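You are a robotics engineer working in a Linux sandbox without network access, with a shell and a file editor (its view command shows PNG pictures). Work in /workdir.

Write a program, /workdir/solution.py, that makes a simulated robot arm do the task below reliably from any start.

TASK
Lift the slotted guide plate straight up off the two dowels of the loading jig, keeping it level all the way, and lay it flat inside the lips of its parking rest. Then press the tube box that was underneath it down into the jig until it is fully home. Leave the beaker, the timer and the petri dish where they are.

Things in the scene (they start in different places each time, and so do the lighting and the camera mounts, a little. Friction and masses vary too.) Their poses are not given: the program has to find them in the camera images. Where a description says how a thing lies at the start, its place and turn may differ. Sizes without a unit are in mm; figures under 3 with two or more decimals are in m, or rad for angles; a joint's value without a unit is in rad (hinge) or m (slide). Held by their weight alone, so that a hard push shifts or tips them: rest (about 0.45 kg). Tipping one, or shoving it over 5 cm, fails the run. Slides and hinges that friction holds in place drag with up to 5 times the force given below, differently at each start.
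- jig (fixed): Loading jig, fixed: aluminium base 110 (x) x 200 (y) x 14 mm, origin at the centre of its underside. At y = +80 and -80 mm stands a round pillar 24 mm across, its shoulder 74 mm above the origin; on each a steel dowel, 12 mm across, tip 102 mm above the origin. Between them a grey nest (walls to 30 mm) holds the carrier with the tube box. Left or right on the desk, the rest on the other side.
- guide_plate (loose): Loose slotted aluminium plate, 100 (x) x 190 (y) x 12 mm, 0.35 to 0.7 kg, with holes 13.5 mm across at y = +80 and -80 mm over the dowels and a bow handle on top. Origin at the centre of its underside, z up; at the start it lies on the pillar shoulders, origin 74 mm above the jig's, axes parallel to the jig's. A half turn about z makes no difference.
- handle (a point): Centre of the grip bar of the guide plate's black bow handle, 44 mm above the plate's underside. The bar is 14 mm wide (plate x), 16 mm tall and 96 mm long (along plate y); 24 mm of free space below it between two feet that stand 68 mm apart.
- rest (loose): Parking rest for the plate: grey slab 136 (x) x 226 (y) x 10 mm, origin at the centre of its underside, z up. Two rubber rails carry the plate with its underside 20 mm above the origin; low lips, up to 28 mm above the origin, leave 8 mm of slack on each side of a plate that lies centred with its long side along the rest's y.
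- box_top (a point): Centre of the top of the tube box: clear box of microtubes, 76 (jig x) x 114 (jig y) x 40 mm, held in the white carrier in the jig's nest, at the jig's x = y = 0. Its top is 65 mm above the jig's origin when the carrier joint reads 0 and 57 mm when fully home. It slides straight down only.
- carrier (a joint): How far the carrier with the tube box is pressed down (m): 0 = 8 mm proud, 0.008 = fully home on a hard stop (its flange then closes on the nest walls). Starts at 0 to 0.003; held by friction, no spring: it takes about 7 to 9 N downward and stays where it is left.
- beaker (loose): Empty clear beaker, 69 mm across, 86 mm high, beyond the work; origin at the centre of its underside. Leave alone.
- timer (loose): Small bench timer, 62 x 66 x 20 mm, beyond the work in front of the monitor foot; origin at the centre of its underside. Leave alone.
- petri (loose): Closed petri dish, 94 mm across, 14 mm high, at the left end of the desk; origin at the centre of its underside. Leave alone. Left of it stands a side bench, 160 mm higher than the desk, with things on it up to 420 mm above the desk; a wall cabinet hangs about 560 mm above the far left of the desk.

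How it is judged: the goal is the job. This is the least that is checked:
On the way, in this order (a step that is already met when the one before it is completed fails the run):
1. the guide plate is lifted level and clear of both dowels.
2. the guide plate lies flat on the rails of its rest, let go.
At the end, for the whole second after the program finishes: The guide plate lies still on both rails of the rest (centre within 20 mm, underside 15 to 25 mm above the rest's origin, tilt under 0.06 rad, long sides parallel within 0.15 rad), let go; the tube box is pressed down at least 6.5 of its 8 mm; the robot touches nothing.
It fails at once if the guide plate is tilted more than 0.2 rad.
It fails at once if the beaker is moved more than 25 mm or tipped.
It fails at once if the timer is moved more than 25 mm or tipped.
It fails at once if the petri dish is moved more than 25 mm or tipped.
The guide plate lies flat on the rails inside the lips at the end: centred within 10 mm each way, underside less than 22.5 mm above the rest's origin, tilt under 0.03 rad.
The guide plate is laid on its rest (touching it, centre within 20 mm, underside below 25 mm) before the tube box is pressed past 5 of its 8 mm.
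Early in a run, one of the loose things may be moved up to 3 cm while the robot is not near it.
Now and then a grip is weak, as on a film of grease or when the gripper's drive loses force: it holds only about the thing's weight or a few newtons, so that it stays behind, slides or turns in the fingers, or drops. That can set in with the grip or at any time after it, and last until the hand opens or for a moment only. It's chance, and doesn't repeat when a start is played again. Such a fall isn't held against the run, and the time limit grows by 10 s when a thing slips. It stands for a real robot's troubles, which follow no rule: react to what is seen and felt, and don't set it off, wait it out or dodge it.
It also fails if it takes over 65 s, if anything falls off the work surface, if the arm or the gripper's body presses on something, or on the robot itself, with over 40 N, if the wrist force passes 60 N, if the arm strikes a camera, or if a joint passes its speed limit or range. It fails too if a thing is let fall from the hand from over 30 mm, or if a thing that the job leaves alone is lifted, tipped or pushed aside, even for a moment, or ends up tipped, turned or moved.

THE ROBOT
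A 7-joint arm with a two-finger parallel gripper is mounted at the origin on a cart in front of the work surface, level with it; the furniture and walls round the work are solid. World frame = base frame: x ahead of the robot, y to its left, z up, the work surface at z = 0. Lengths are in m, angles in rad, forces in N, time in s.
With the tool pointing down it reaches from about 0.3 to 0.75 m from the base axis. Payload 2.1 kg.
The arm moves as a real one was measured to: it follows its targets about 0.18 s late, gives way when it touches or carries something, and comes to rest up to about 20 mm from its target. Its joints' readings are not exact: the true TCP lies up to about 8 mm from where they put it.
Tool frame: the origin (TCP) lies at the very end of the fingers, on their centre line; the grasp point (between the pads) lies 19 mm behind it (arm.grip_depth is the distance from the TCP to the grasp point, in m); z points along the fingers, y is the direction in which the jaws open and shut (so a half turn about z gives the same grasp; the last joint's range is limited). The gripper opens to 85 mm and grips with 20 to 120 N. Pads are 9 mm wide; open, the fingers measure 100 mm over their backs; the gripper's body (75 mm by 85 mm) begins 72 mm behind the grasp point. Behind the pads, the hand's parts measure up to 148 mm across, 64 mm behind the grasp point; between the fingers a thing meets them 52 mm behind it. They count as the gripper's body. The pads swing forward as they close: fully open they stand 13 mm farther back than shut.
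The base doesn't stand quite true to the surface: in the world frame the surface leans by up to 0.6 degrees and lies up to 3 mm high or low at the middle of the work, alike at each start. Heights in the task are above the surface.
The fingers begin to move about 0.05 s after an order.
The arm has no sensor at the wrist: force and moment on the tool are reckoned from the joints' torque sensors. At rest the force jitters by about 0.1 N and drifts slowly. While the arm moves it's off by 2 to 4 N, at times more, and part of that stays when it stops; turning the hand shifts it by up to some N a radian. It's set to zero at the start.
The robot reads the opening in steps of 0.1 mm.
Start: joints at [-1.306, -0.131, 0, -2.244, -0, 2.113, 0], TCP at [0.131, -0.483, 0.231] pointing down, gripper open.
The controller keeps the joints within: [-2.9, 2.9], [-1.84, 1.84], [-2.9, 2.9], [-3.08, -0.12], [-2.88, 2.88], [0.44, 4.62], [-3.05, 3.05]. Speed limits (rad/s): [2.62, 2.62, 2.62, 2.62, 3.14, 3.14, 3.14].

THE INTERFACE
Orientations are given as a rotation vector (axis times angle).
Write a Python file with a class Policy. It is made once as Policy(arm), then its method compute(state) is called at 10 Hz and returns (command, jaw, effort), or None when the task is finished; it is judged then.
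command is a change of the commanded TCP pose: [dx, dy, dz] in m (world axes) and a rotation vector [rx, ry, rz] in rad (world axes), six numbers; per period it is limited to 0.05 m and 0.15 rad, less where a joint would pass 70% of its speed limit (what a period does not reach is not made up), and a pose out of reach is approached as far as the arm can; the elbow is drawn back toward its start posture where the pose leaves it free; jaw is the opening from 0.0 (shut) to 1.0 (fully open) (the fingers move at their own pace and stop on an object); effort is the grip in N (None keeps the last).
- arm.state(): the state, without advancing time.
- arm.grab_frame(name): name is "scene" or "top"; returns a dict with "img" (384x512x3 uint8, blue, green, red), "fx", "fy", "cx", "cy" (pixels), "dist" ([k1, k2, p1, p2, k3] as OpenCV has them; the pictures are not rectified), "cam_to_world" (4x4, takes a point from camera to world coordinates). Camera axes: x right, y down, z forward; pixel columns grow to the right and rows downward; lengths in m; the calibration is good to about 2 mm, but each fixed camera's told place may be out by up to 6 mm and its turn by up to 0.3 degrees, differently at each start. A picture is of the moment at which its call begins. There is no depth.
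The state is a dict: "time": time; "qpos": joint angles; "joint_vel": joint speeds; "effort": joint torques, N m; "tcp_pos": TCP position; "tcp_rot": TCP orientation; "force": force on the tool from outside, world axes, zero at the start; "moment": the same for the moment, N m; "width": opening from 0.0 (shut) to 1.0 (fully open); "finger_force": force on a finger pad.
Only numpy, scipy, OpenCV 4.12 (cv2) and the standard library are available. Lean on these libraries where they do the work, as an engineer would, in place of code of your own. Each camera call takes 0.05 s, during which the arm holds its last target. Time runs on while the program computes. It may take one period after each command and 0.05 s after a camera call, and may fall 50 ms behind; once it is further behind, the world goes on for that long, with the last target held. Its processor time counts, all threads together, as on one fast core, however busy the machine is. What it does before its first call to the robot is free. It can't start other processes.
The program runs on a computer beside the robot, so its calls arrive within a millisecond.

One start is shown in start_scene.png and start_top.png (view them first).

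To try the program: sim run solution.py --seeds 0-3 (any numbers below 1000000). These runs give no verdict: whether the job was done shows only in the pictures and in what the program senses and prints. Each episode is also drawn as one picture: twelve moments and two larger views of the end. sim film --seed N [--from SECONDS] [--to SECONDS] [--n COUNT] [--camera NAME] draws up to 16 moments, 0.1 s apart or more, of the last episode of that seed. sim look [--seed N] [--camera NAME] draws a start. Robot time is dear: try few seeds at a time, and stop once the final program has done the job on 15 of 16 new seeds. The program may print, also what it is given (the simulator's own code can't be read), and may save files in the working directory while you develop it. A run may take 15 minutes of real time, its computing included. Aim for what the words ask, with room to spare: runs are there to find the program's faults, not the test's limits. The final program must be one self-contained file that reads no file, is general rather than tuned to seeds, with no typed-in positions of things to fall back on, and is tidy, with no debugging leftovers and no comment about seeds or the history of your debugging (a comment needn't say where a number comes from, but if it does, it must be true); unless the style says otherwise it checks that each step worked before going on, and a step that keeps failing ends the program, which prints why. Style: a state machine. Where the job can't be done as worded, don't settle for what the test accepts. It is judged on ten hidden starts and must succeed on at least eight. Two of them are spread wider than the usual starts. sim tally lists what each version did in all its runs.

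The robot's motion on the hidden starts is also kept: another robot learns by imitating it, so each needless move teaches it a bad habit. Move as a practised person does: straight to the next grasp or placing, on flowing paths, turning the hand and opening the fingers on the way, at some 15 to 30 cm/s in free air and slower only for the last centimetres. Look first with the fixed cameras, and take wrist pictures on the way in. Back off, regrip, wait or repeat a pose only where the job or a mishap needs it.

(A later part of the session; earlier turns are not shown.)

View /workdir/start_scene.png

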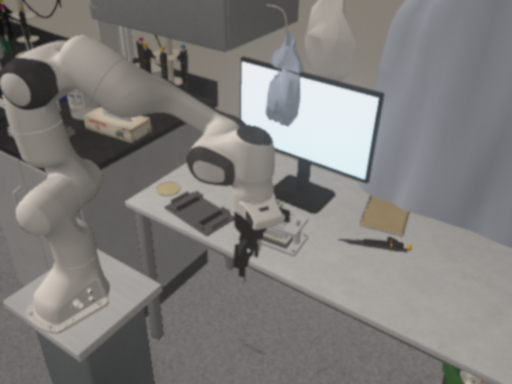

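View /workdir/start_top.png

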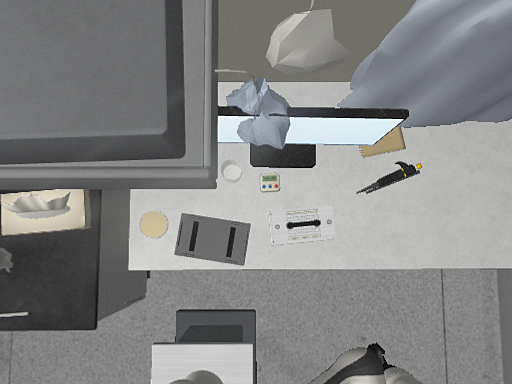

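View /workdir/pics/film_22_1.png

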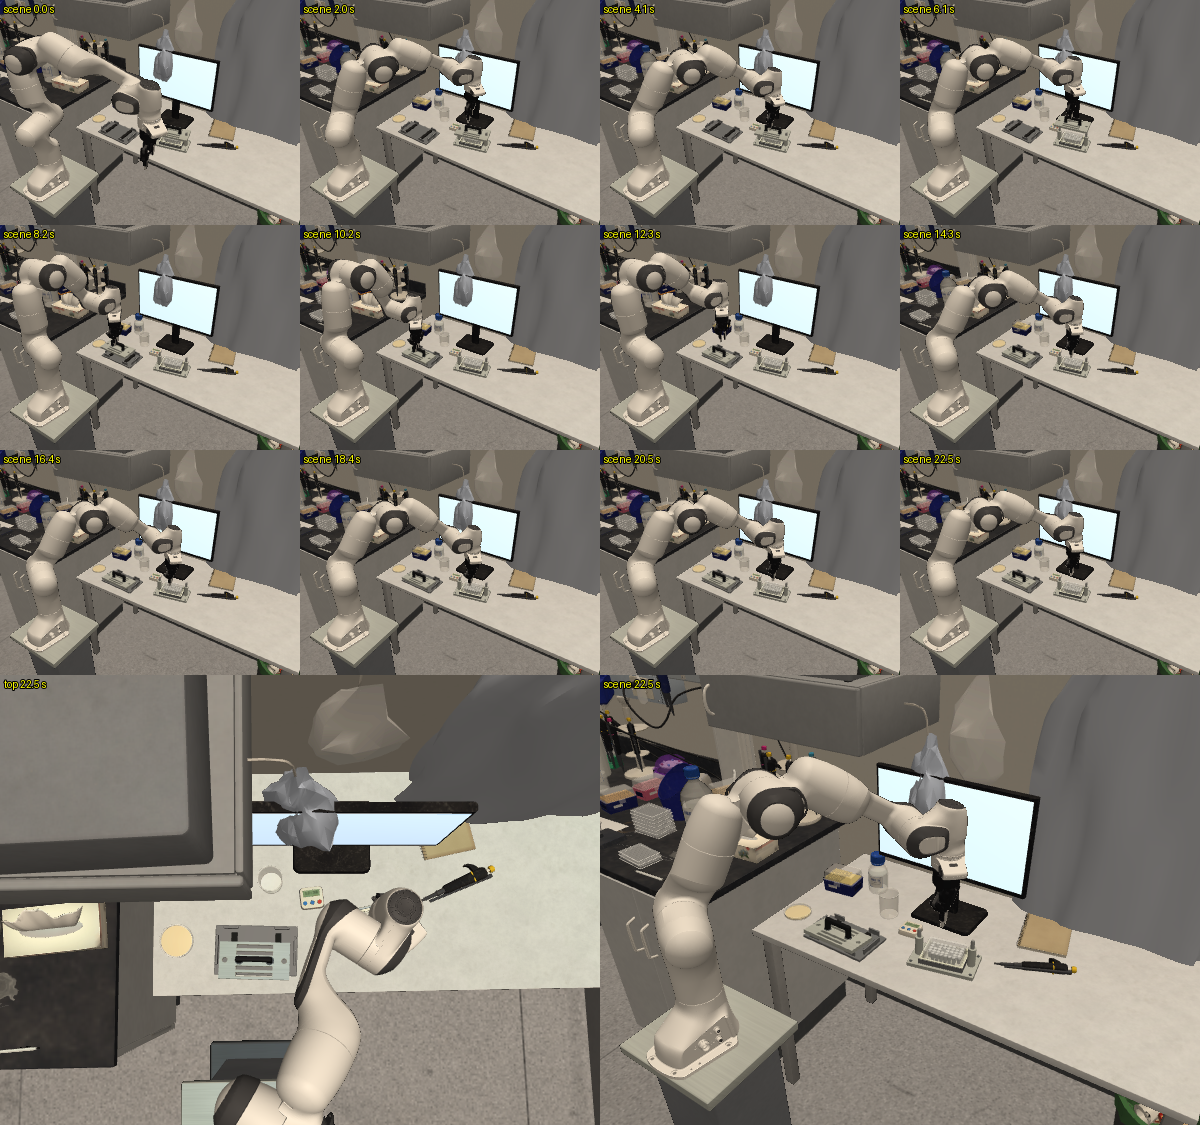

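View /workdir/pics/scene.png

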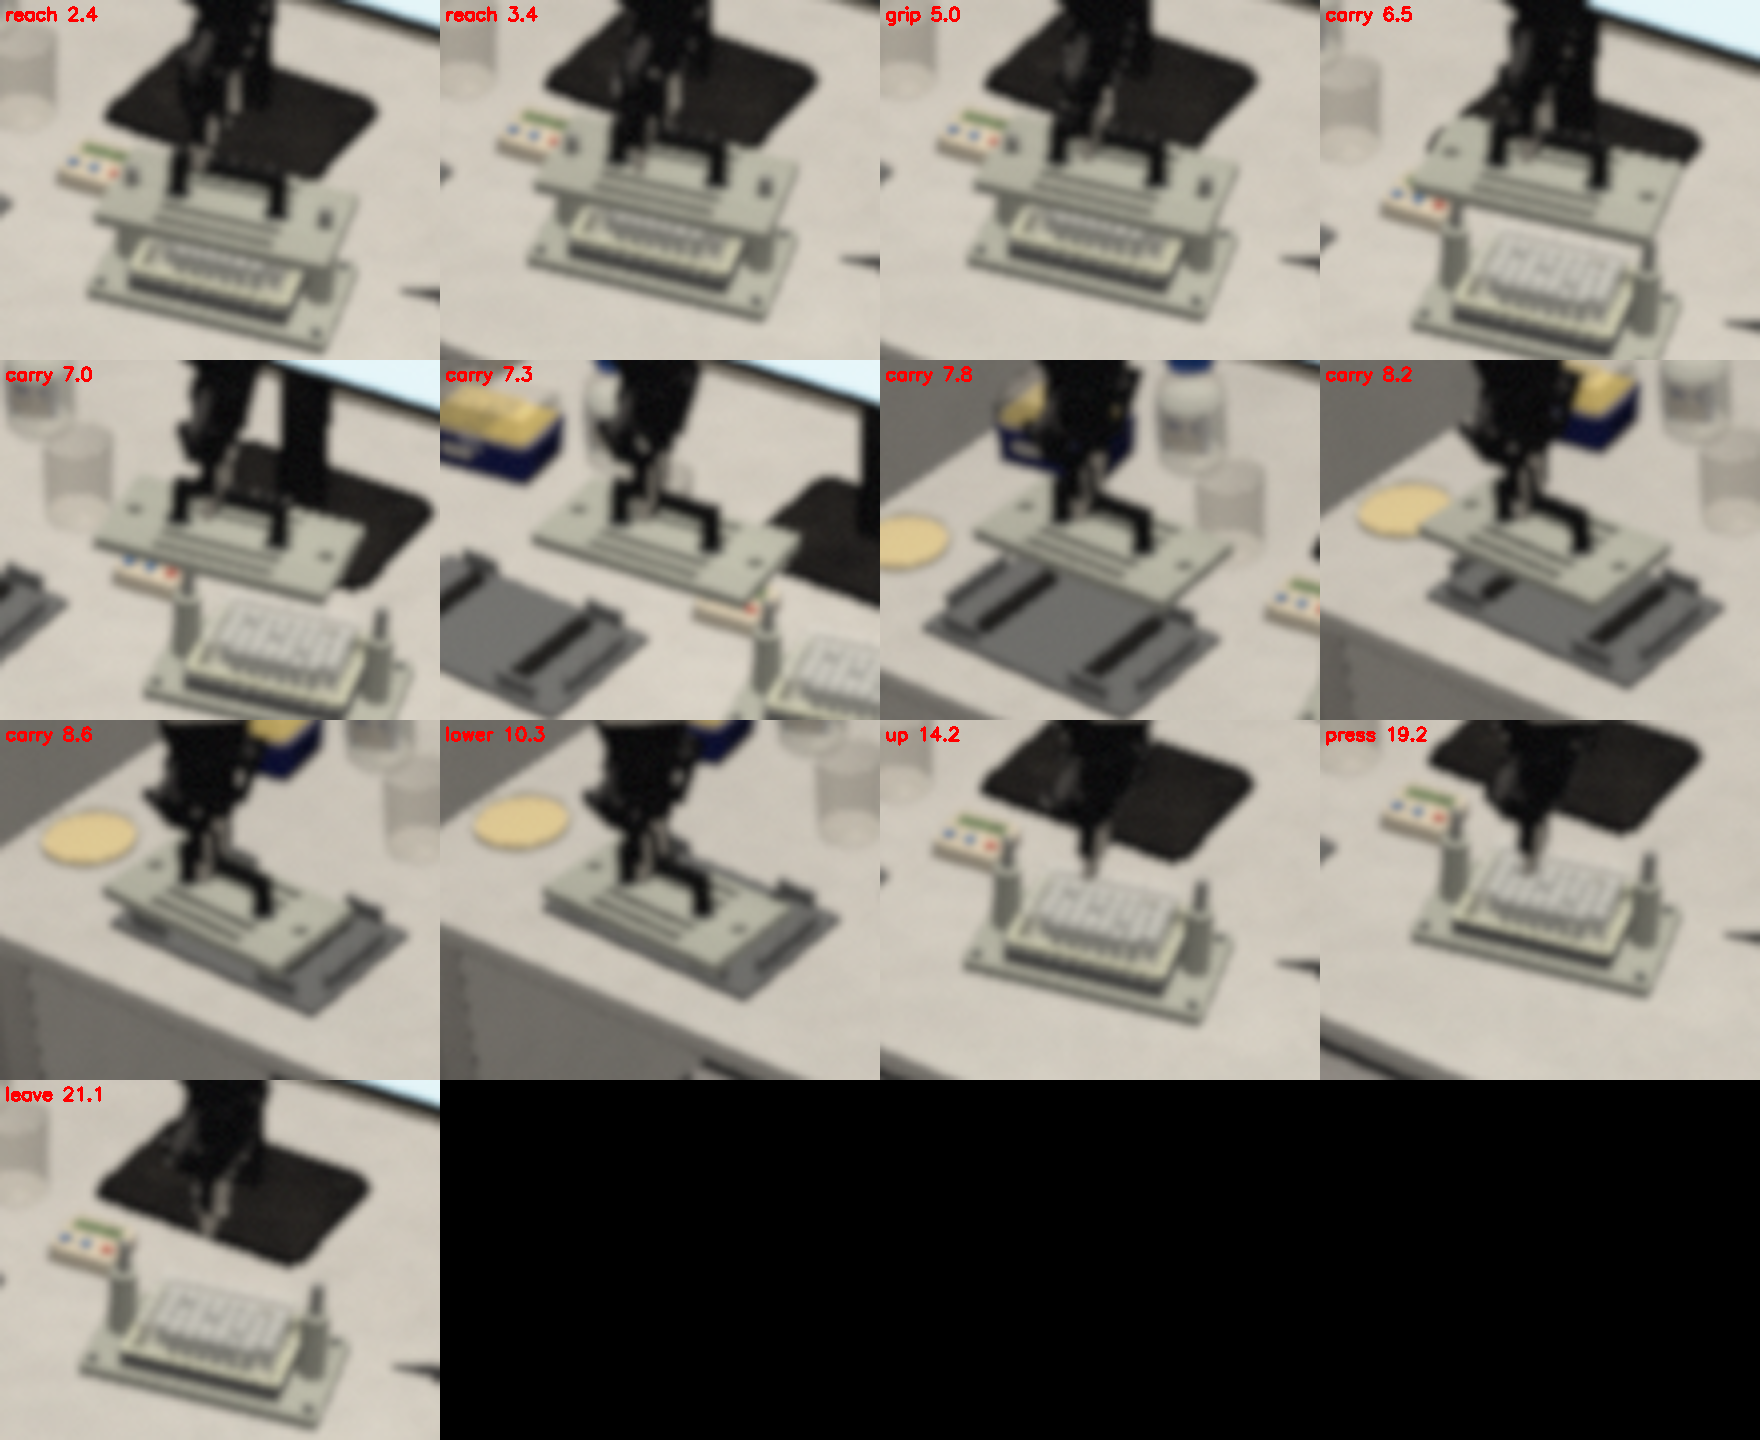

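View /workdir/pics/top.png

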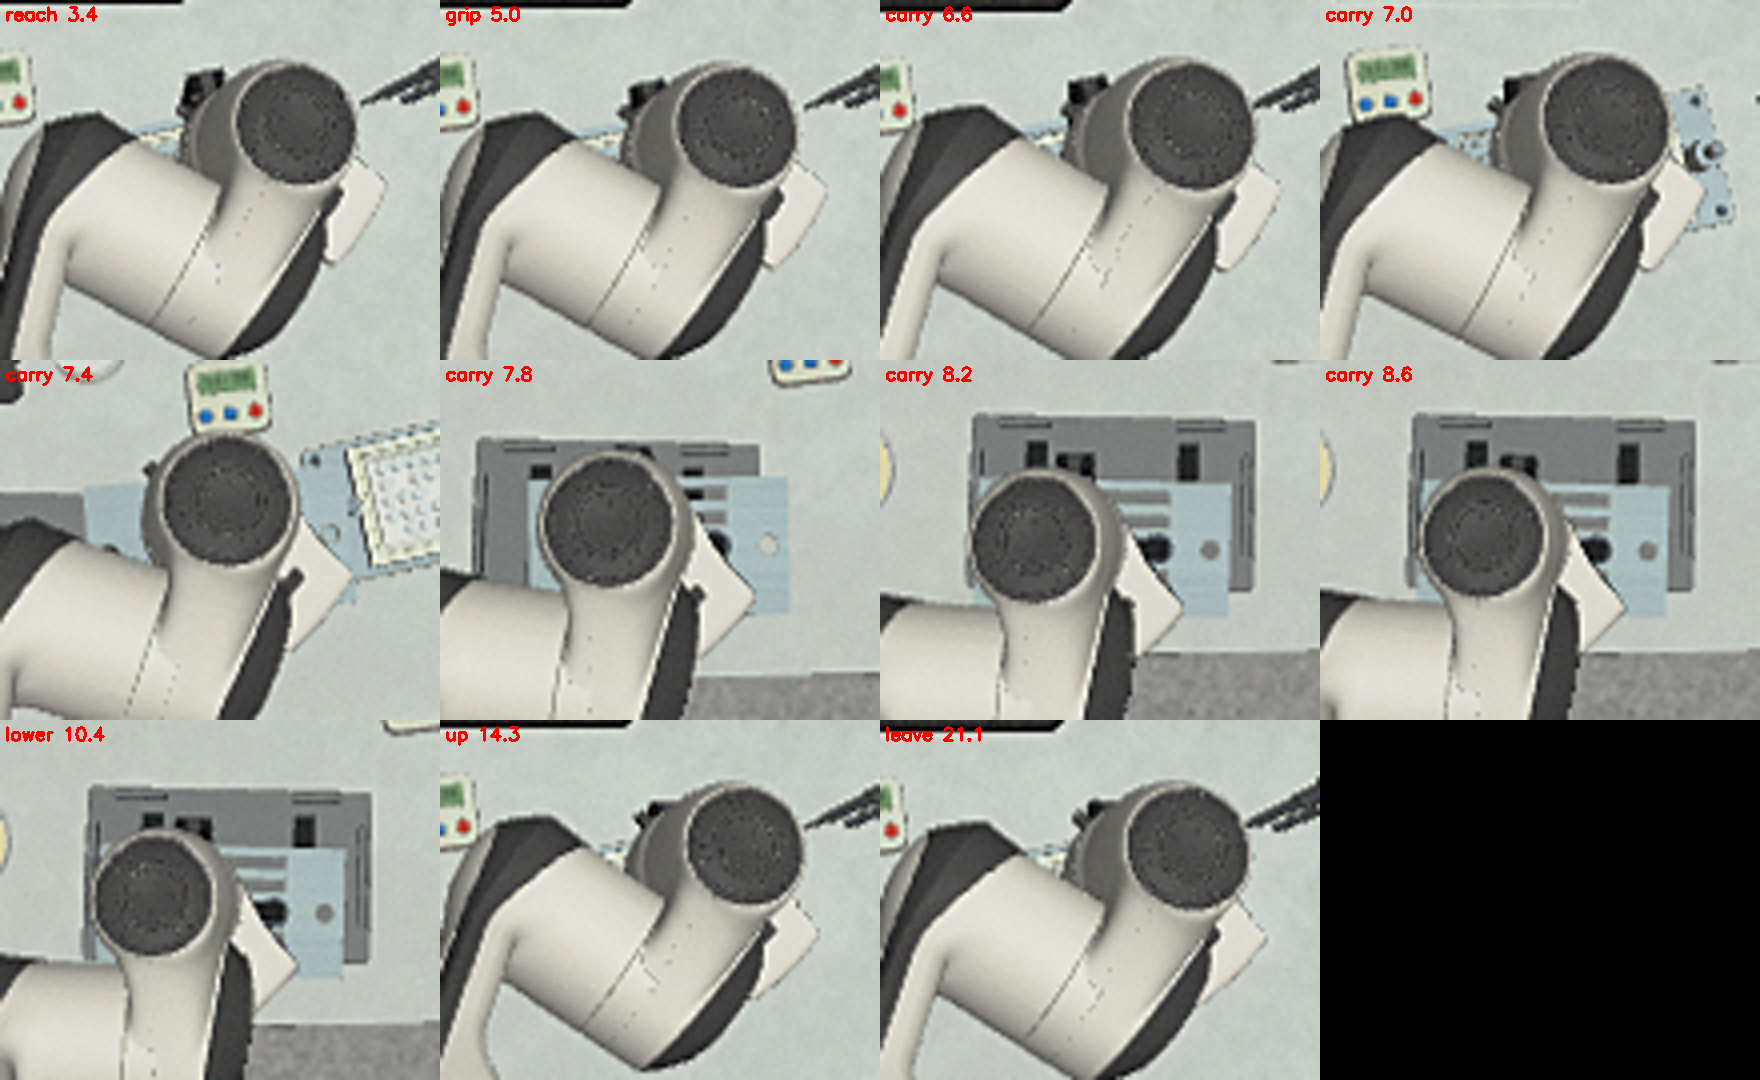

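```bash
cd /workdir; which gcc cc; cat > dev/ident.py <<'E'
import pickle,numpy as np,glob
from scipy.spatial.transform import Rotation as R
from scipy.optimize import least_squares
np.set_printoptions(suppress=True,linewidth=200,precision=3)
DH=[(0,.333,0),(0,0,-1),(0,.316,1),(.0825,0,1),(-.0825,.384,-1),(0,0,1),(.088,.107,1)]
def fk(q):
    T=np.eye(4);o=[]
    for (a,d,al),t in zip(DH,q):
        ca,sa=np.cos(al*np.pi/2),np.sin(al*np.pi/2);c,s=np.cos(t),np.sin(t)
        T=T@np.array([[c,-s,0,a],[s*ca,c*ca,-sa,-d*sa],[s*sa,c*sa,ca,d*ca],[0,0,0,1]]);o.append(T)
    return np.array(o)
def jac(F,p): z=F[:,:3,2];return np.vstack([np.cross(z,p-F[:,:3,3]).T,z.T])
if __name__=='__main__':
  A=[dict(st=s,now=s['time'],p=p,r=r,ph='free') for s,p,r in pickle.load(open('data/dyn.pkl','rb'))]
  B=pickle.load(open(sorted(glob.glob('data/d_*'))[0],'rb'))[0]
  for l in B[::40]:
    F=fk(l['st']['qpos']);print(l['st']['qpos'],F[-1,:3,:3].T@(l['st']['tcp_pos']-F[-1,:3,3]),(R.from_matrix(F[-1,:3,:3]).inv()*R.from_rotvec(l['st']['tcp_rot'])).as_rotvec())
  D=[]
  for L in (A,B):
    t=np.array([l['st']['time'] for l in L]);q=np.array([l['st']['qpos'] for l in L]);v=np.array([l['st']['joint_vel'] for l in L])
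    Fs=[fk(x) for x in q];x=np.array([l['st']['tcp_pos'] for l in L]);r0=R.from_rotvec(L[0]['r']).inv()
    X=np.c_[x,(R.from_rotvec([l['st']['tcp_rot'] for l in L])*r0).as_rotvec()]
    C=np.c_[[l['p'] for l in L],(R.from_rotvec([l['r'] for l in L])*r0).as_rotvec()]
    W=np.array([l['st']['force'] if l['ph']=='press' and l['st']['force'][2]>3 else [0,0,-5.9*(l['ph']=='carry')] for l in L])
    ok=np.array([l['ph'] in('free','reach','carry','up','press') for l in L])
    D.append(dict(t=t,q=q,v=v,J=np.array([jac(F,p) for F,p in zip(Fs,x)]),Jf=np.array([jac(F,F[-1,:3,3]) for F in Fs]),X=X,C=C,tc=np.array([l['now'] for l in L]),W=W,ok=ok))
  Kq=np.diag([40,30,50,25,35,25,10.]);Dq=np.diag([4,6,5,5,3,2,1.])
  def res(p):
    o=[]
    for d in D:
        J,Jf=d['J'],d['Jf'];JfT=Jf.transpose(0,2,1)
        K=JfT@np.diag([p[0]]*3+[p[1]]*3)@Jf+Kq*p[2];Dm=p[3]*JfT@np.diag([37]*3+[2]*3)@Jf+Dq*p[4]
        z=np.zeros_like(d['q'])
        for i in range(1,len(z)): z[i]=np.clip(z[i-1]+(d['q'][i]-d['q'][i-1])/p[7],-1,1)
        xd=np.einsum('nij,nj->ni',Jf,d['v'])[:,:3];a=np.gradient(xd,d['t'],axis=0)
        tau=np.einsum('nij,nj->ni',Dm,d['v'])+z*p[8:15]+p[15:22]-np.einsum('nij,ni->nj',J[:,:3],d['W'])+p[6]*np.einsum('nij,ni->nj',Jf[:,:3],a)
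        e=(J@np.linalg.solve(K,tau[...,None]))[...,0]
        C=np.array([np.interp(d['t']-p[5],d['tc'],c) for c in d['C'].T]).T
        m=np.c_[C[:,:3]-d['X'][:,:3],(R.from_rotvec(C[:,3:])*R.from_rotvec(d['X'][:,3:]).inv()).as_rotvec()]
        o.append(((m-e)*[1e3,1e3,1e3,200,200,200])[d['ok']])
    return np.vstack(o)
  p0=np.r_[400,15,1,1,1,.15,5,.003,[.5]*7,[0]*7]
  s=least_squares(lambda p:np.r_[res(p).ravel(),p[15:]*10],p0,x_scale=np.abs(p0)+.01*(p0==0),loss='soft_l1')
  print(s.x,res(s.x).std(0));print(res(s.x)[::6].round(1))
E
python3 dev/ident.py; sim film --seed 1 --from 0 --to 7.5 --n 16 --camera top
```

```text
[-1.306 -0.131  0.    -2.247  0.     2.113 -0.   ] [ 0.    -0.     0.191] [ 0. -0. -0.]
[-0.66   0.504  0.107 -1.735 -0.08   2.233  0.865] [-0.    -0.     0.191] [ 0. -0.  0.]
[-0.253  0.071  0.185 -2.494 -0.018  2.566  1.554] [-0.    -0.     0.191] [ 0. -0.  0.]
[-0.375  0.303 -0.118 -1.95   0.039  2.248  1.097] [-0.    -0.     0.191] [ 0. -0.  0.]
[-0.526  0.565 -0.048 -1.757  0.041  2.321  1.001] [-0.    -0.     0.191] [ 0. -0.  0.]
[320.949  27.517   1.848  -0.117   1.1     0.255   3.71    0.     -2.39    0.872   0.492   0.78    0.921   0.89    0.563   0.913  -1.546   1.946   0.216   0.444   0.081  -0.056] [4.171 5.697 1.599 1.72  1.822 1.505]
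[[ -4.8  -3.1  -3.5   0.8   0.9  -0.8]
 [  2.   -4.8  -3.1   0.   -0.9  -0.2]
 [  0.2  -0.3  -0.6   2.4   0.5   0.9]
 [  0.3   0.2   0.9   1.3   2.5  -0. ]
 [  1.7  -3.6   0.2  -0.8   2.2  -1.6]
 [  2.2  -0.5   0.3   1.7   1.3  -0.8]
 [  3.8   0.2  -0.1   2.5  -0.   -0.8]
 [  4.2   1.6  -2.6   2.2  -2.   -1.3]
 [ -0.6   0.4   1.1  -0.2   0.3  -0.2]
 [ -1.6   1.1   0.7  -0.    0.4   0.4]
 [  0.8  -1.1   1.    0.2   0.3   1. ]
 [  1.7  -1.3   0.5   0.1   0.4   0.5]
 [  0.7  -0.7  -0.4   0.1   0.3   0.3]
 [  0.9   0.5  -0.4   0.1   0.    1.1]
 [  0.3  -0.1  -0.6  -0.2  -0.5   1.9]
 [ -0.4  -0.2  -0.4   0.1  -0.3   2.6]
 [  1.8  -1.    2.6   0.4  -0.3   2.8]
 [  0.9  -0.5  -0.5   1.2   0.8   2.4]
 [  0.7  -0.4   0.4   1.5   1.2   2.7]
 [  1.1  -1.3   0.8  -0.6  -1.   -0.4]
 [ -0.7  -1.1  -0.2   0.8  -0.6  -0.6]
 [  0.5   1.3   0.7   1.5  -1.1  -1.6]
 [  1.1   2.4   1.5   1.9  -1.7  -1.7]
 [  1.7   0.7   1.5   0.3  -2.4  -1.1]
 [  2.1  -0.4   1.3  -0.5  -2.6  -0.8]
 [  0.8  -1.3   1.8  -0.9  -1.5   2. ]
 [  0.4  -2.2   2.   -1.6  -1.4   2.4]
 [  2.7  -2.4   1.2  -2.1  -0.7   1.5]
 [  4.1  -2.6   0.7  -1.9   0.3   1.6]
 [  4.7  -4.    0.1  -3.1   0.1   1.8]
 [ -2.   -0.3  -3.6   0.3   0.8  -1.1]
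 [  0.8  -3.3   1.8   0.7  -0.1   0.5]
 [ -1.2   2.8   0.1   3.5   2.3   0.6]
 [  1.8  -1.7   0.8  -1.    1.8  -0.7]
 [  0.3  -2.2   0.3  -2.5   1.7  -0.8]
 [ -0.1   1.4   3.8   0.2  -0.4  -1.9]
 [ -2.6   2.7   0.2  -1.5  -0.9  -0.3]
 [ -7.6  18.3  -2.5   0.5  -1.1  -4.1]
 [ -2.8  15.6  -3.   -1.9   0.4  -0.3]
 [ -2.6  18.5  -4.5   0.3   0.1   0.1]
 [ -0.4  22.   -0.4   1.6  -1.5   0.6]
 [ -8.5   6.3  -3.6   1.2   1.3  -2.1]
 [ -9.9   7.5   0.2   1.3  -0.   -0.6]
 [ -8.9  10.8  -0.8   3.2  -0.2   0.3]
 [-10.6  11.1   2.2   1.6  -1.8   0.4]
 [-10.9   7.4  -0.1  -0.4   0.2   1.2]
 [-10.7   5.4  -2.   -0.1  -0.7   0.7]
 [ -9.1   2.7   1.3  -1.8  -1.8  -1.9]
 [ -7.4   2.4   1.4  -2.6  -2.5  -4. ]
 [ -5.1   1.4   0.6  -3.1  -4.3  -1.3]
 [ -2.6   1.1  -0.6  -3.8  -5.6  -1. ]
 [ -1.3  -1.   -1.6  -4.6  -6.2  -0.9]]
picture: /workdir/pics/part_0_1.png
which: no gcc in (/usr/local/sbin:/usr/local/bin:/usr/sbin:/usr/bin:/sbin:/bin)
which: no cc in (/usr/local/sbin:/usr/local/bin:/usr/sbin:/usr/bin:/sbin:/bin)
```

```bash
cd /workdir; cat > dev/armsim.py <<'E'
import pickle,numpy as np,glob,sys
sys.path.insert(0,'dev')
from ident import fk,jac
from scipy.spatial.transform import Rotation as R
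np.set_printoptions(suppress=True,linewidth=200,precision=3)
MS=[4.97,.647,3.23,3.59,1.23,1.67,1.65];CM=np.array([(.004,.002,-.048),(-.003,-.029,.004),(.028,.039,-.067),(-.053,.104,.028),(-.012,.041,-.038),(.06,-.014,-.01),(.005,0,.015)]);IN=[.009,.02,.03,.025,.03,.004,.004]
Q0=np.array([-1.306,-.131,0,-2.244,0,2.113,0])
def tcp(F): return F[-1,:3,3]+.191*F[-1,:3,2]
def mats(q):
    F=fk(q);M=np.zeros((7,7))
    for i in range(7):
        J=jac(F,F[i,:3,3]+F[i,:3,:3]@CM[i]);J[:,i+1:]=0;M+=MS[i]*J[:3].T@J[:3]+IN[i]*J[3:].T@J[3:]
    return M,jac(F,F[-1,:3,3]),jac(F,tcp(F))
def ik(q,p,r,k):
    for it in range(4):
        F=fk(q);J=jac(F,tcp(F));Ji=np.linalg.pinv(J)
        q=q+Ji@np.r_[p-tcp(F),(r*R.from_matrix(F[-1,:3,:3]).inv()).as_rotvec()]+(it==0)*k*(np.eye(7)-Ji@J)@(Q0-q)
    return q
Kq=np.array([40,30,50,25,35,25,10.]);Dq=np.array([4,6,5,5,3,2,1.]);I7=np.eye(7)
# kx kr kq dx dr dq delay knull arm1 arm2 creep f(7) b(7) 
P0=np.r_[400,15,1,37,2,1,.06,.05,.3,.1,100,[.6,.9,.6,.9,.5,.3,.3],[0]*7]
def step(P,q,v,qd,m,W,dt):
    M,Jf,J=m;A=Jf[:3].T@Jf[:3];B=Jf[3:].T@Jf[3:];c=lambda i:P[:,i,None,None]
    K=c(0)*A+c(1)*B+c(2)*np.diag(Kq);D=c(3)*A+c(4)*B+c(5)*np.diag(Dq);M=M+c(8)*np.diag([1,1,1,1,0,0,0])+c(9)*np.diag([0,0,0,0,1,1,1])
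    rhs=(M@v[...,None])[...,0]/dt+(K@(qd-q)[...,None])[...,0]+J[:3].T@W-P[:,18:25]
    H=M/dt+D;f=P[:,11:18];cv=P[:,10:11]*10/np.einsum('nii->ni',np.linalg.inv(M));vn=v.copy()
    for it in range(6):
      for j in range(7):
        r=rhs[:,j]-(H[:,j]*vn).sum(1)+H[:,j,j]*vn[:,j]
        vn[:,j]=(r-np.clip(cv[:,j]*r/(cv[:,j]+H[:,j,j]),-f[:,j],f[:,j]))/H[:,j,j]
    return q+vn*dt,vn
def sim(P,d):
    L=d['L'];dt=.025;QD={}
    for k in set(P[:,7]):
        q=L[0]['st']['qpos'].copy();o=[];tt=[]
        off=tcp(fk(Q0))-L[0]['st']['tcp_pos'];ro=R.from_matrix(fk(Q0)[-1,:3,:3])*R.from_rotvec(L[0]['st']['tcp_rot']).inv();q=Q0
        for l in L:
            o.append(q);q=ik(q,l['p']+off,R.from_rotvec(l['r'])*ro**0,k);o.append(q);tt+=[l['now']+1e-6,l['now']+.1]
        QD[k]=np.array(o)
    T=np.arange(0,d['t'][-1]+dt,dt)
    qd=np.array([[np.interp(T+dt/2-p[6],tt,QD[p[7]][:,j]) for j in range(7)] for p in P])
    if 'm' not in d: d['m']=[mats([np.interp(t,d['t'],d['q'][:,j]) for j in range(7)]) for t in T]
    q=np.tile(d['q'][0],(len(P),1));v=0*q;out=[];i=0
    for n,t in enumerate(T):
        if i<len(L) and t>=d['t'][i]-1e-4:
            if d['ok'][i]: e=q-d['q'][i];out.append(np.c_[e@d['m'][n][2].T*[1e3,1e3,1e3,200,200,200],e[:,2]*30])
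            else: q[:]=d['q'][i];v[:]=L[i]['st']['joint_vel']
            W=d['W'][i];i+=1
        q,v=step(P,q,v,qd[:,:,n],d['m'][n],W,dt)
    return np.stack(out,1)
if __name__=='__main__':
  A=[dict(st=s,now=s['time'],p=p,r=r,ph='free') for s,p,r in pickle.load(open('data/dyn.pkl','rb'))]
  B=pickle.load(open(sorted(glob.glob('data/d_*'))[0],'rb'))[0];B=[l for l in B if l['st']['time']<15.2]
  D=[dict(L=L,t=np.array([l['st']['time'] for l in L]),q=np.array([l['st']['qpos'] for l in L]),W=np.array([[0,0,-5.9*(l['ph'] in('carry','lift'))] for l in L]),ok=[l['ph'] in('free','reach','carry','up','press') for l in L]) for L in (A,B)]
  p=P0.copy();sc=np.where(P0!=0,P0*.3,.2)
  for it in range(14):
    P=np.vstack([p,p+np.diag(sc*.05)]);r=np.concatenate([sim(P,d) for d in D],1);print(np.sqrt((r[0]**2).mean(0)));r=r.reshape(len(P),-1)
    J=(r[1:]-r[0]).T/.05;w=1/np.sqrt(1+r[0]**2);H=J.T@(w[:,None]*J)
    p=p-sc*np.clip(np.linalg.solve(H+np.eye(len(p))*10,J.T@(w*r[0])+3*(p-P0)/sc),-.7,.7);p[:18]=np.maximum(p[:18],P0[:18]*.03)
  print(p);np.save('data/arm.npy',p)
E
time python3 dev/armsim.py
```

View /workdir/pics/part_0_1.png

```text
[ 4.739  8.751 10.022  3.612  4.061  1.394  9.742]
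[4.242 8.585 8.995 3.19  3.619 0.838 9.491]
[4.065 8.513 8.038 2.802 2.996 0.803 9.19 ]
[4.05  8.528 7.255 2.673 2.529 0.842 8.905]
[4.145 8.527 7.428 2.534 2.471 0.756 8.71 ]
[4.143 8.565 6.8   2.552 2.365 0.726 8.264]
[4.275 8.411 6.988 2.264 2.443 0.672 7.76 ]
[4.333 8.384 6.673 2.165 2.429 0.674 6.921]
[4.606 8.024 6.799 1.694 2.686 0.678 6.004]
[5.051 7.754 6.65  1.425 2.978 0.769 4.64 ]
[5.271 7.436 6.82  1.477 3.225 0.814 3.964]
[5.457 7.308 6.701 1.579 3.321 0.901 3.706]
[5.617 6.967 6.838 1.924 3.478 0.929 3.442]
[5.564 6.993 6.814 1.691 3.332 0.982 3.439]
[376.666  18.      0.04   58.848   4.044   0.23    0.017   0.027   0.144   0.036  48.015   0.256   0.649   0.18    0.313   0.499   0.182   0.169  -0.488  -1.028   0.6     0.794   0.192   0.228
   0.032]

real	0m28.063s
user	0m29.811s
sys	0m0.117s
```

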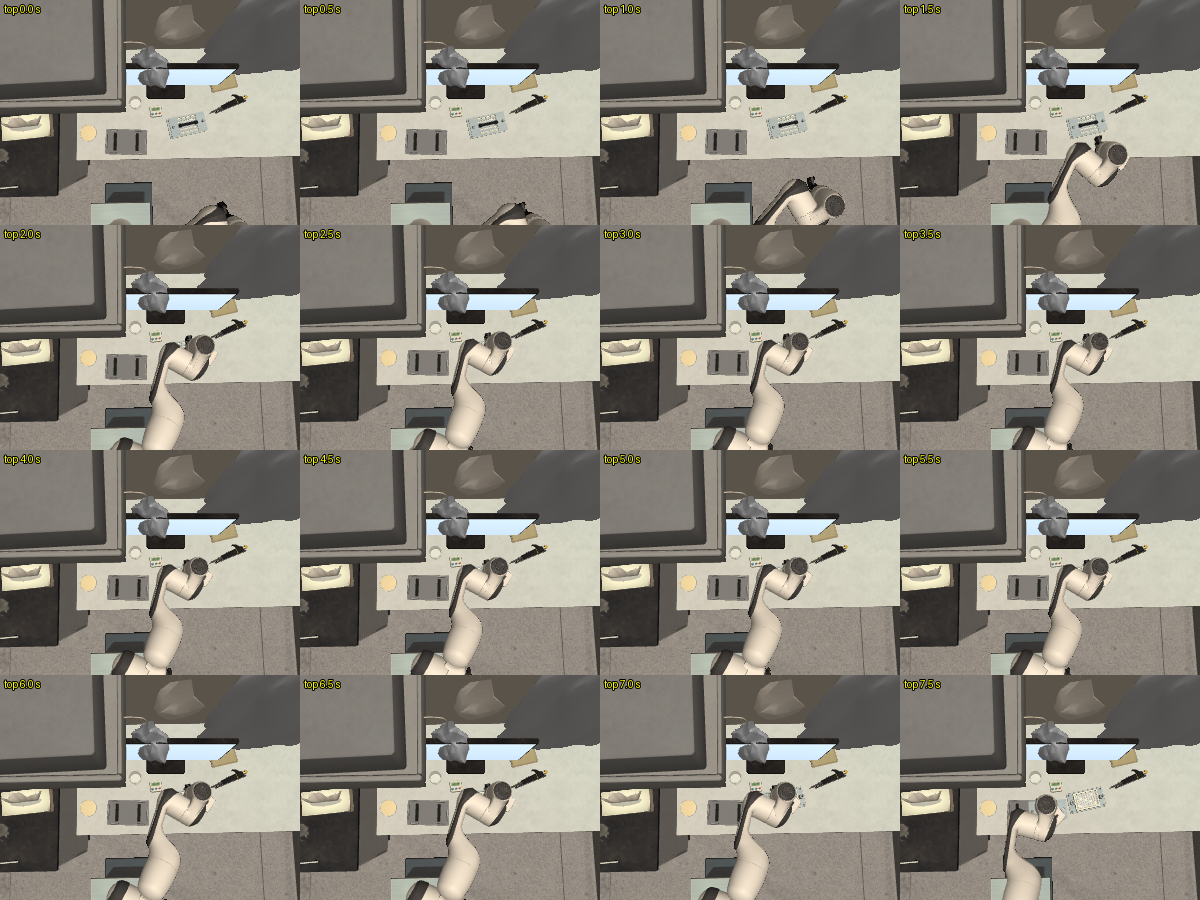

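```bash
cd /workdir; cat > dev/chk.py <<'E'
import sys;sys.path.insert(0,'dev')
from armsim import *
A=[dict(st=s,now=s['time'],p=p,r=r,ph='free') for s,p,r in pickle.load(open('data/dyn.pkl','rb'))]
L=A;d=dict(L=L,t=np.array([l['st']['time'] for l in L]),q=np.array([l['st']['qpos'] for l in L]),W=np.zeros((len(L),3)),ok=[1]*len(L))
print(tcp(fk(Q0)),L[0]['st']['tcp_pos'])
r=sim(P0[None],d)[0]
q=Q0
for i,l in enumerate(L):
    q=ik(q,l['p'],R.from_rotvec(l['r']),.05)
    if i%3==0:print('%.1f'%d['t'][i],r[i].round(1),d['q'][i],q[[0,2,4,6]])
E
python3 dev/chk.py
```

```text
[ 0.131 -0.483  0.232] [ 0.13  -0.481  0.23 ]
0.0 [0. 0. 0. 0. 0. 0. 0.] [-1.306 -0.131  0.    -2.247  0.     2.113 -0.   ] [-1.306  0.     0.     0.001]
0.3 [ 0.1 -0.1  0.1 -0.1 -0.   0.   0. ] [-1.306 -0.131  0.    -2.247  0.     2.113 -0.   ] [-1.291  0.019  0.003  0.036]
0.6 [ 2.5 -0.9  1.6 -0.7 -0.2 -0.5  0.2] [-1.289 -0.131  0.015 -2.25  -0.     2.113  0.023] [-1.242  0.082  0.012  0.151]
0.9 [ 6.4  0.3  4.1 -0.7 -1.2 -1.   0.5] [-1.228 -0.124  0.076 -2.255  0.001  2.121  0.15 ] [-1.165  0.178  0.017  0.337]
1.2 [ 8.   2.1  4.6 -0.6 -1.4 -1.4  0.9] [-1.135 -0.088  0.163 -2.247  0.003  2.155  0.343] [-1.078  0.272 -0.01   0.549]
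1.5 [ 7.   1.5  4.7 -1.4 -0.2 -1.1  1.5] [-1.028  0.006  0.236 -2.163  0.002  2.166  0.542] [-0.993  0.323 -0.058  0.721]
1.8 [ 6.3 -1.1  4.1 -1.8  0.1 -1.1  1.9] [-0.928  0.125  0.263 -2.041 -0.031  2.166  0.699] [-0.933  0.332 -0.088  0.807]
2.1 [ 2.  -2.4  4.4 -0.4  1.7 -1.3  2. ] [-0.867  0.205  0.263 -1.956 -0.05   2.166  0.772] [-0.91   0.321 -0.09   0.82 ]
2.4 [ 0.6 -2.1  5.1  0.2  1.5 -1.1  2.6] [-0.838  0.224  0.241 -1.931 -0.05   2.16   0.781] [-0.899  0.308 -0.086  0.818]
2.7 [ 0.3 -1.2  4.3  0.8  1.4 -1.1  3.1] [-0.815  0.224  0.215 -1.928 -0.05   2.159  0.781] [-0.889  0.298 -0.083  0.816]
3.0 [ 0.5 -0.6  4.2  1.3  1.2 -1.1  3.5] [-0.792  0.224  0.192 -1.928 -0.05   2.159  0.781] [-0.881  0.289 -0.08   0.814]
3.3 [ 0.7 -0.   4.1  1.8  1.  -1.2  3.8] [-0.773  0.224  0.172 -1.927 -0.05   2.159  0.781] [-0.874  0.282 -0.078  0.812]
3.6 [ 0.9  0.5  4.   2.3  0.8 -1.2  4.2] [-0.756  0.224  0.154 -1.927 -0.05   2.159  0.781] [-0.868  0.276 -0.077  0.811]
3.9 [ 1.1  1.   3.8  2.7  0.6 -1.2  4.5] [-0.74   0.224  0.138 -1.926 -0.05   2.159  0.781] [-0.863  0.27  -0.078  0.812]
4.2 [ 2.2  0.8  4.2  2.8 -0.3 -1.3  4.7] [-0.726  0.232  0.123 -1.926 -0.05   2.159  0.781] [-0.856  0.262 -0.085  0.817]
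4.5 [ 4.2  0.5  2.6  2.8 -2.5 -1.5  4.9] [-0.713  0.264  0.109 -1.926 -0.05   2.178  0.781] [-0.85   0.255 -0.084  0.816]
4.8 [ 3.9  1.   2.8  3.1 -2.6 -1.4  5. ] [-0.702  0.272  0.098 -1.926 -0.049  2.185  0.781] [-0.845  0.25  -0.083  0.815]
5.1 [ 3.7  0.7  2.6  3.  -2.5 -1.1  5.2] [-0.693  0.272  0.088 -1.926 -0.047  2.186  0.781] [-0.841  0.246 -0.081  0.814]
5.4 [ 3.7  0.5  2.4  2.8 -2.4 -0.8  5.3] [-0.684  0.272  0.079 -1.926 -0.044  2.186  0.781] [-0.838  0.242 -0.08   0.813]
5.7 [ 3.7  0.6  2.2  2.7 -2.3 -0.5  5.5] [-0.676  0.272  0.072 -1.926 -0.042  2.186  0.781] [-0.831  0.24  -0.082  0.818]
6.0 [ 3.7  0.6  2.1  2.6 -2.2 -0.3  5.6] [-0.667  0.272  0.066 -1.926 -0.04   2.187  0.781] [-0.828  0.237 -0.081  0.817]
6.3 [ 3.7  0.3  2.1  2.5 -2.2 -0.2  5.7] [-0.662  0.272  0.059 -1.926 -0.038  2.187  0.781] [-0.826  0.234 -0.08   0.817]
6.6 [ 3.7  0.1  2.   2.4 -2.2 -0.1  5.8] [-0.657  0.272  0.054 -1.926 -0.036  2.187  0.781] [-0.821  0.234 -0.078  0.821]
6.9 [ 3.7 -0.2  2.   2.3 -2.1  0.   5.9] [-0.649  0.272  0.05  -1.926 -0.034  2.187  0.781] [-0.819  0.233 -0.078  0.821]
7.2 [ 3.7 -0.2  1.9  2.3 -2.2 -0.   6. ] [-0.644  0.272  0.046 -1.926 -0.033  2.187  0.781] [-0.818  0.231 -0.077  0.821]
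7.5 [ 3.7 -0.2  1.8  2.3 -2.2 -0.   6. ] [-0.641  0.272  0.042 -1.926 -0.032  2.187  0.781] [-0.817  0.23  -0.077  0.82 ]
7.8 [ 3.8 -0.3  1.7  2.3 -2.2 -0.   6.1] [-0.637  0.272  0.039 -1.926 -0.031  2.187  0.781] [-0.823  0.227 -0.075  0.81 ]
8.1 [ 3.8 -0.3  1.4  2.3 -2.2  0.   6.1] [-0.637  0.272  0.03  -1.926 -0.031  2.187  0.781] [-0.823  0.226 -0.075  0.81 ]
8.4 [ 3.8 -0.3  1.4  2.2 -2.2  0.1  6.1] [-0.637  0.272  0.029 -1.926 -0.03   2.187  0.781] [-0.822  0.226 -0.074  0.81 ]
8.7 [ 3.7 -0.4  1.4  2.2 -2.2  0.1  6.2] [-0.636  0.272  0.028 -1.926 -0.029  2.187  0.781] [-0.822  0.225 -0.074  0.81 ]
9.0 [ 3.7 -0.4  1.3  2.2 -2.3  0.2  6.2] [-0.634  0.272  0.026 -1.926 -0.029  2.187  0.781] [-0.822  0.226 -0.071  0.807]
9.3 [ 2.8  0.1  3.9  2.3 -2.   0.2  6.3] [-0.632  0.268  0.025 -1.925 -0.028  2.187  0.781] [-0.826  0.23  -0.062  0.801]
9.6 [-1.3  1.6  6.8  2.8  0.3 -0.2  6.3] [-0.631  0.239  0.024 -1.902 -0.027  2.147  0.781] [-0.829  0.234 -0.058  0.799]
9.9 [-1.4  0.9  5.4  2.4  0.5 -0.4  6.3] [-0.63   0.217  0.023 -1.885 -0.026  2.113  0.781] [-0.832  0.237 -0.058  0.799]
10.2 [-1.1  1.2  5.2  2.5  0.4 -0.3  6.4] [-0.629  0.217  0.021 -1.885 -0.026  2.112  0.781] [-0.834  0.24  -0.059  0.8  ]
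10.5 [-1.   1.6  5.1  2.7  0.4 -0.2  6.4] [-0.628  0.217  0.02  -1.885 -0.026  2.112  0.781] [-0.836  0.242 -0.059  0.8  ]
10.8 [-0.9  1.9  5.1  2.9  0.4 -0.1  6.4] [-0.627  0.217  0.019 -1.885 -0.026  2.112  0.781] [-0.838  0.244 -0.06   0.801]
11.1 [-1.   2.   5.1  3.   0.4  0.   6.5] [-0.625  0.217  0.019 -1.885 -0.025  2.111  0.781] [-0.828  0.254 -0.054  0.838]
11.4 [-1.2  3.3  4.2  4.1 -0.  -1.4  7.1] [-0.603  0.208  0.019 -1.903 -0.02   2.111  0.802] [-0.793  0.291 -0.032  0.955]
11.7 [ 2.1  5.1  3.6  3.6 -3.2 -2.2  7.7] [-0.54   0.132  0.04  -2.02  -0.02   2.132  0.939] [-0.739  0.364  0.011  1.14 ]
12.0 [ 0.6  7.7  6.   3.9 -4.1 -2.5  8.3] [-0.457  0.022  0.099 -2.187 -0.015  2.186  1.155] [-0.685  0.463  0.064  1.335]
12.3 [ 0.6  7.9  9.3  3.8 -4.8 -2.6  9.3] [-0.371 -0.062  0.168 -2.317  0.002  2.231  1.374] [-0.658  0.55   0.105  1.473]
12.6 [ 2.4  6.7 12.3  4.  -5.3 -2.4 10.6] [-0.306 -0.101  0.208 -2.38   0.014  2.257  1.521] [-0.665  0.595  0.121  1.515]
12.9 [ 4.   6.2 14.2  4.8 -5.8 -1.6 11.3] [-0.279 -0.109  0.211 -2.396  0.015  2.265  1.568] [-0.686  0.617  0.127  1.512]
13.2 [ 4.4  4.7 14.7  4.9 -6.1 -2.5 12.2] [-0.266 -0.109  0.198 -2.397  0.015  2.266  1.571] [-0.705  0.636  0.132  1.508]
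13.5 [ 4.9  4.9 15.9  4.8 -6.7 -2.8 13.3] [-0.246 -0.109  0.179 -2.397  0.015  2.266  1.572] [-0.722  0.652  0.136  1.505]
13.8 [ 5.6  4.9 17.3  4.6 -7.4 -3.1 14.4] [-0.229 -0.109  0.162 -2.397  0.015  2.266  1.573] [-0.736  0.666  0.141  1.502]
14.1 [ 6.1  4.9 18.4  4.6 -7.9 -3.3 15.2] [-0.213 -0.109  0.146 -2.397  0.015  2.266  1.574] [-0.749  0.679  0.144  1.499]
14.4 [ 6.6  4.9 19.5  4.5 -8.4 -3.5 16. ] [-0.199 -0.109  0.132 -2.397  0.015  2.266  1.575] [-0.759  0.688  0.147  1.477]
14.7 [ 6.9  4.  20.4  4.5 -8.9 -1.2 16.7] [-0.184 -0.109  0.119 -2.397  0.015  2.266  1.575] [-0.769  0.698  0.15   1.475]
15.0 [ 7.3  4.  21.4  4.5 -9.3 -1.1 17.3] [-0.173 -0.109  0.108 -2.397  0.015  2.266  1.575] [-0.778  0.707  0.152  1.473]
15.3 [ 7.6  4.1 22.2  4.5 -9.7 -1.1 17.9] [-0.163 -0.109  0.098 -2.397  0.015  2.266  1.575] [-0.785  0.715  0.155  1.471]
15.6 [  7.9   4.1  23.    4.5 -10.1  -1.1  18.4] [-0.154 -0.109  0.089 -2.397  0.015  2.266  1.575] [-0.793  0.722  0.155  1.471]
15.9 [  7.9   3.9  23.4   4.4 -10.2  -1.1  18.8] [-0.146 -0.109  0.081 -2.397  0.015  2.266  1.575] [-0.801  0.731  0.149  1.476]
16.2 [ 7.4  3.5 23.5  4.2 -9.9 -1.1 19.3] [-0.139 -0.109  0.074 -2.397  0.015  2.268  1.575] [-0.809  0.739  0.135  1.487]
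16.5 [ 6.6  2.7 23.5  3.7 -9.4 -1.  19.7] [-0.132 -0.109  0.068 -2.397  0.015  2.272  1.575] [-0.815  0.746  0.118  1.501]
16.8 [ 6.9 -0.1 21.1  1.7 -8.2  0.4 20.1] [-0.126 -0.109  0.063 -2.395  0.015  2.274  1.575] [-0.816  0.748  0.103  1.513]
17.1 [ 7.5 -1.2 18.   0.8 -6.9  0.8 20.3] [-0.121 -0.102  0.058 -2.385  0.015  2.274  1.575] [-0.814  0.747  0.097  1.518]
17.4 [ 7.5 -1.1 17.7  1.  -6.9  0.7 20.4] [-0.116 -0.094  0.054 -2.377  0.015  2.274  1.575] [-0.811  0.744  0.095  1.519]
17.7 [ 7.4 -1.2 17.9  0.9 -7.   0.7 20.6] [-0.112 -0.093  0.049 -2.376  0.015  2.274  1.575] [-0.808  0.741  0.095  1.519]
```

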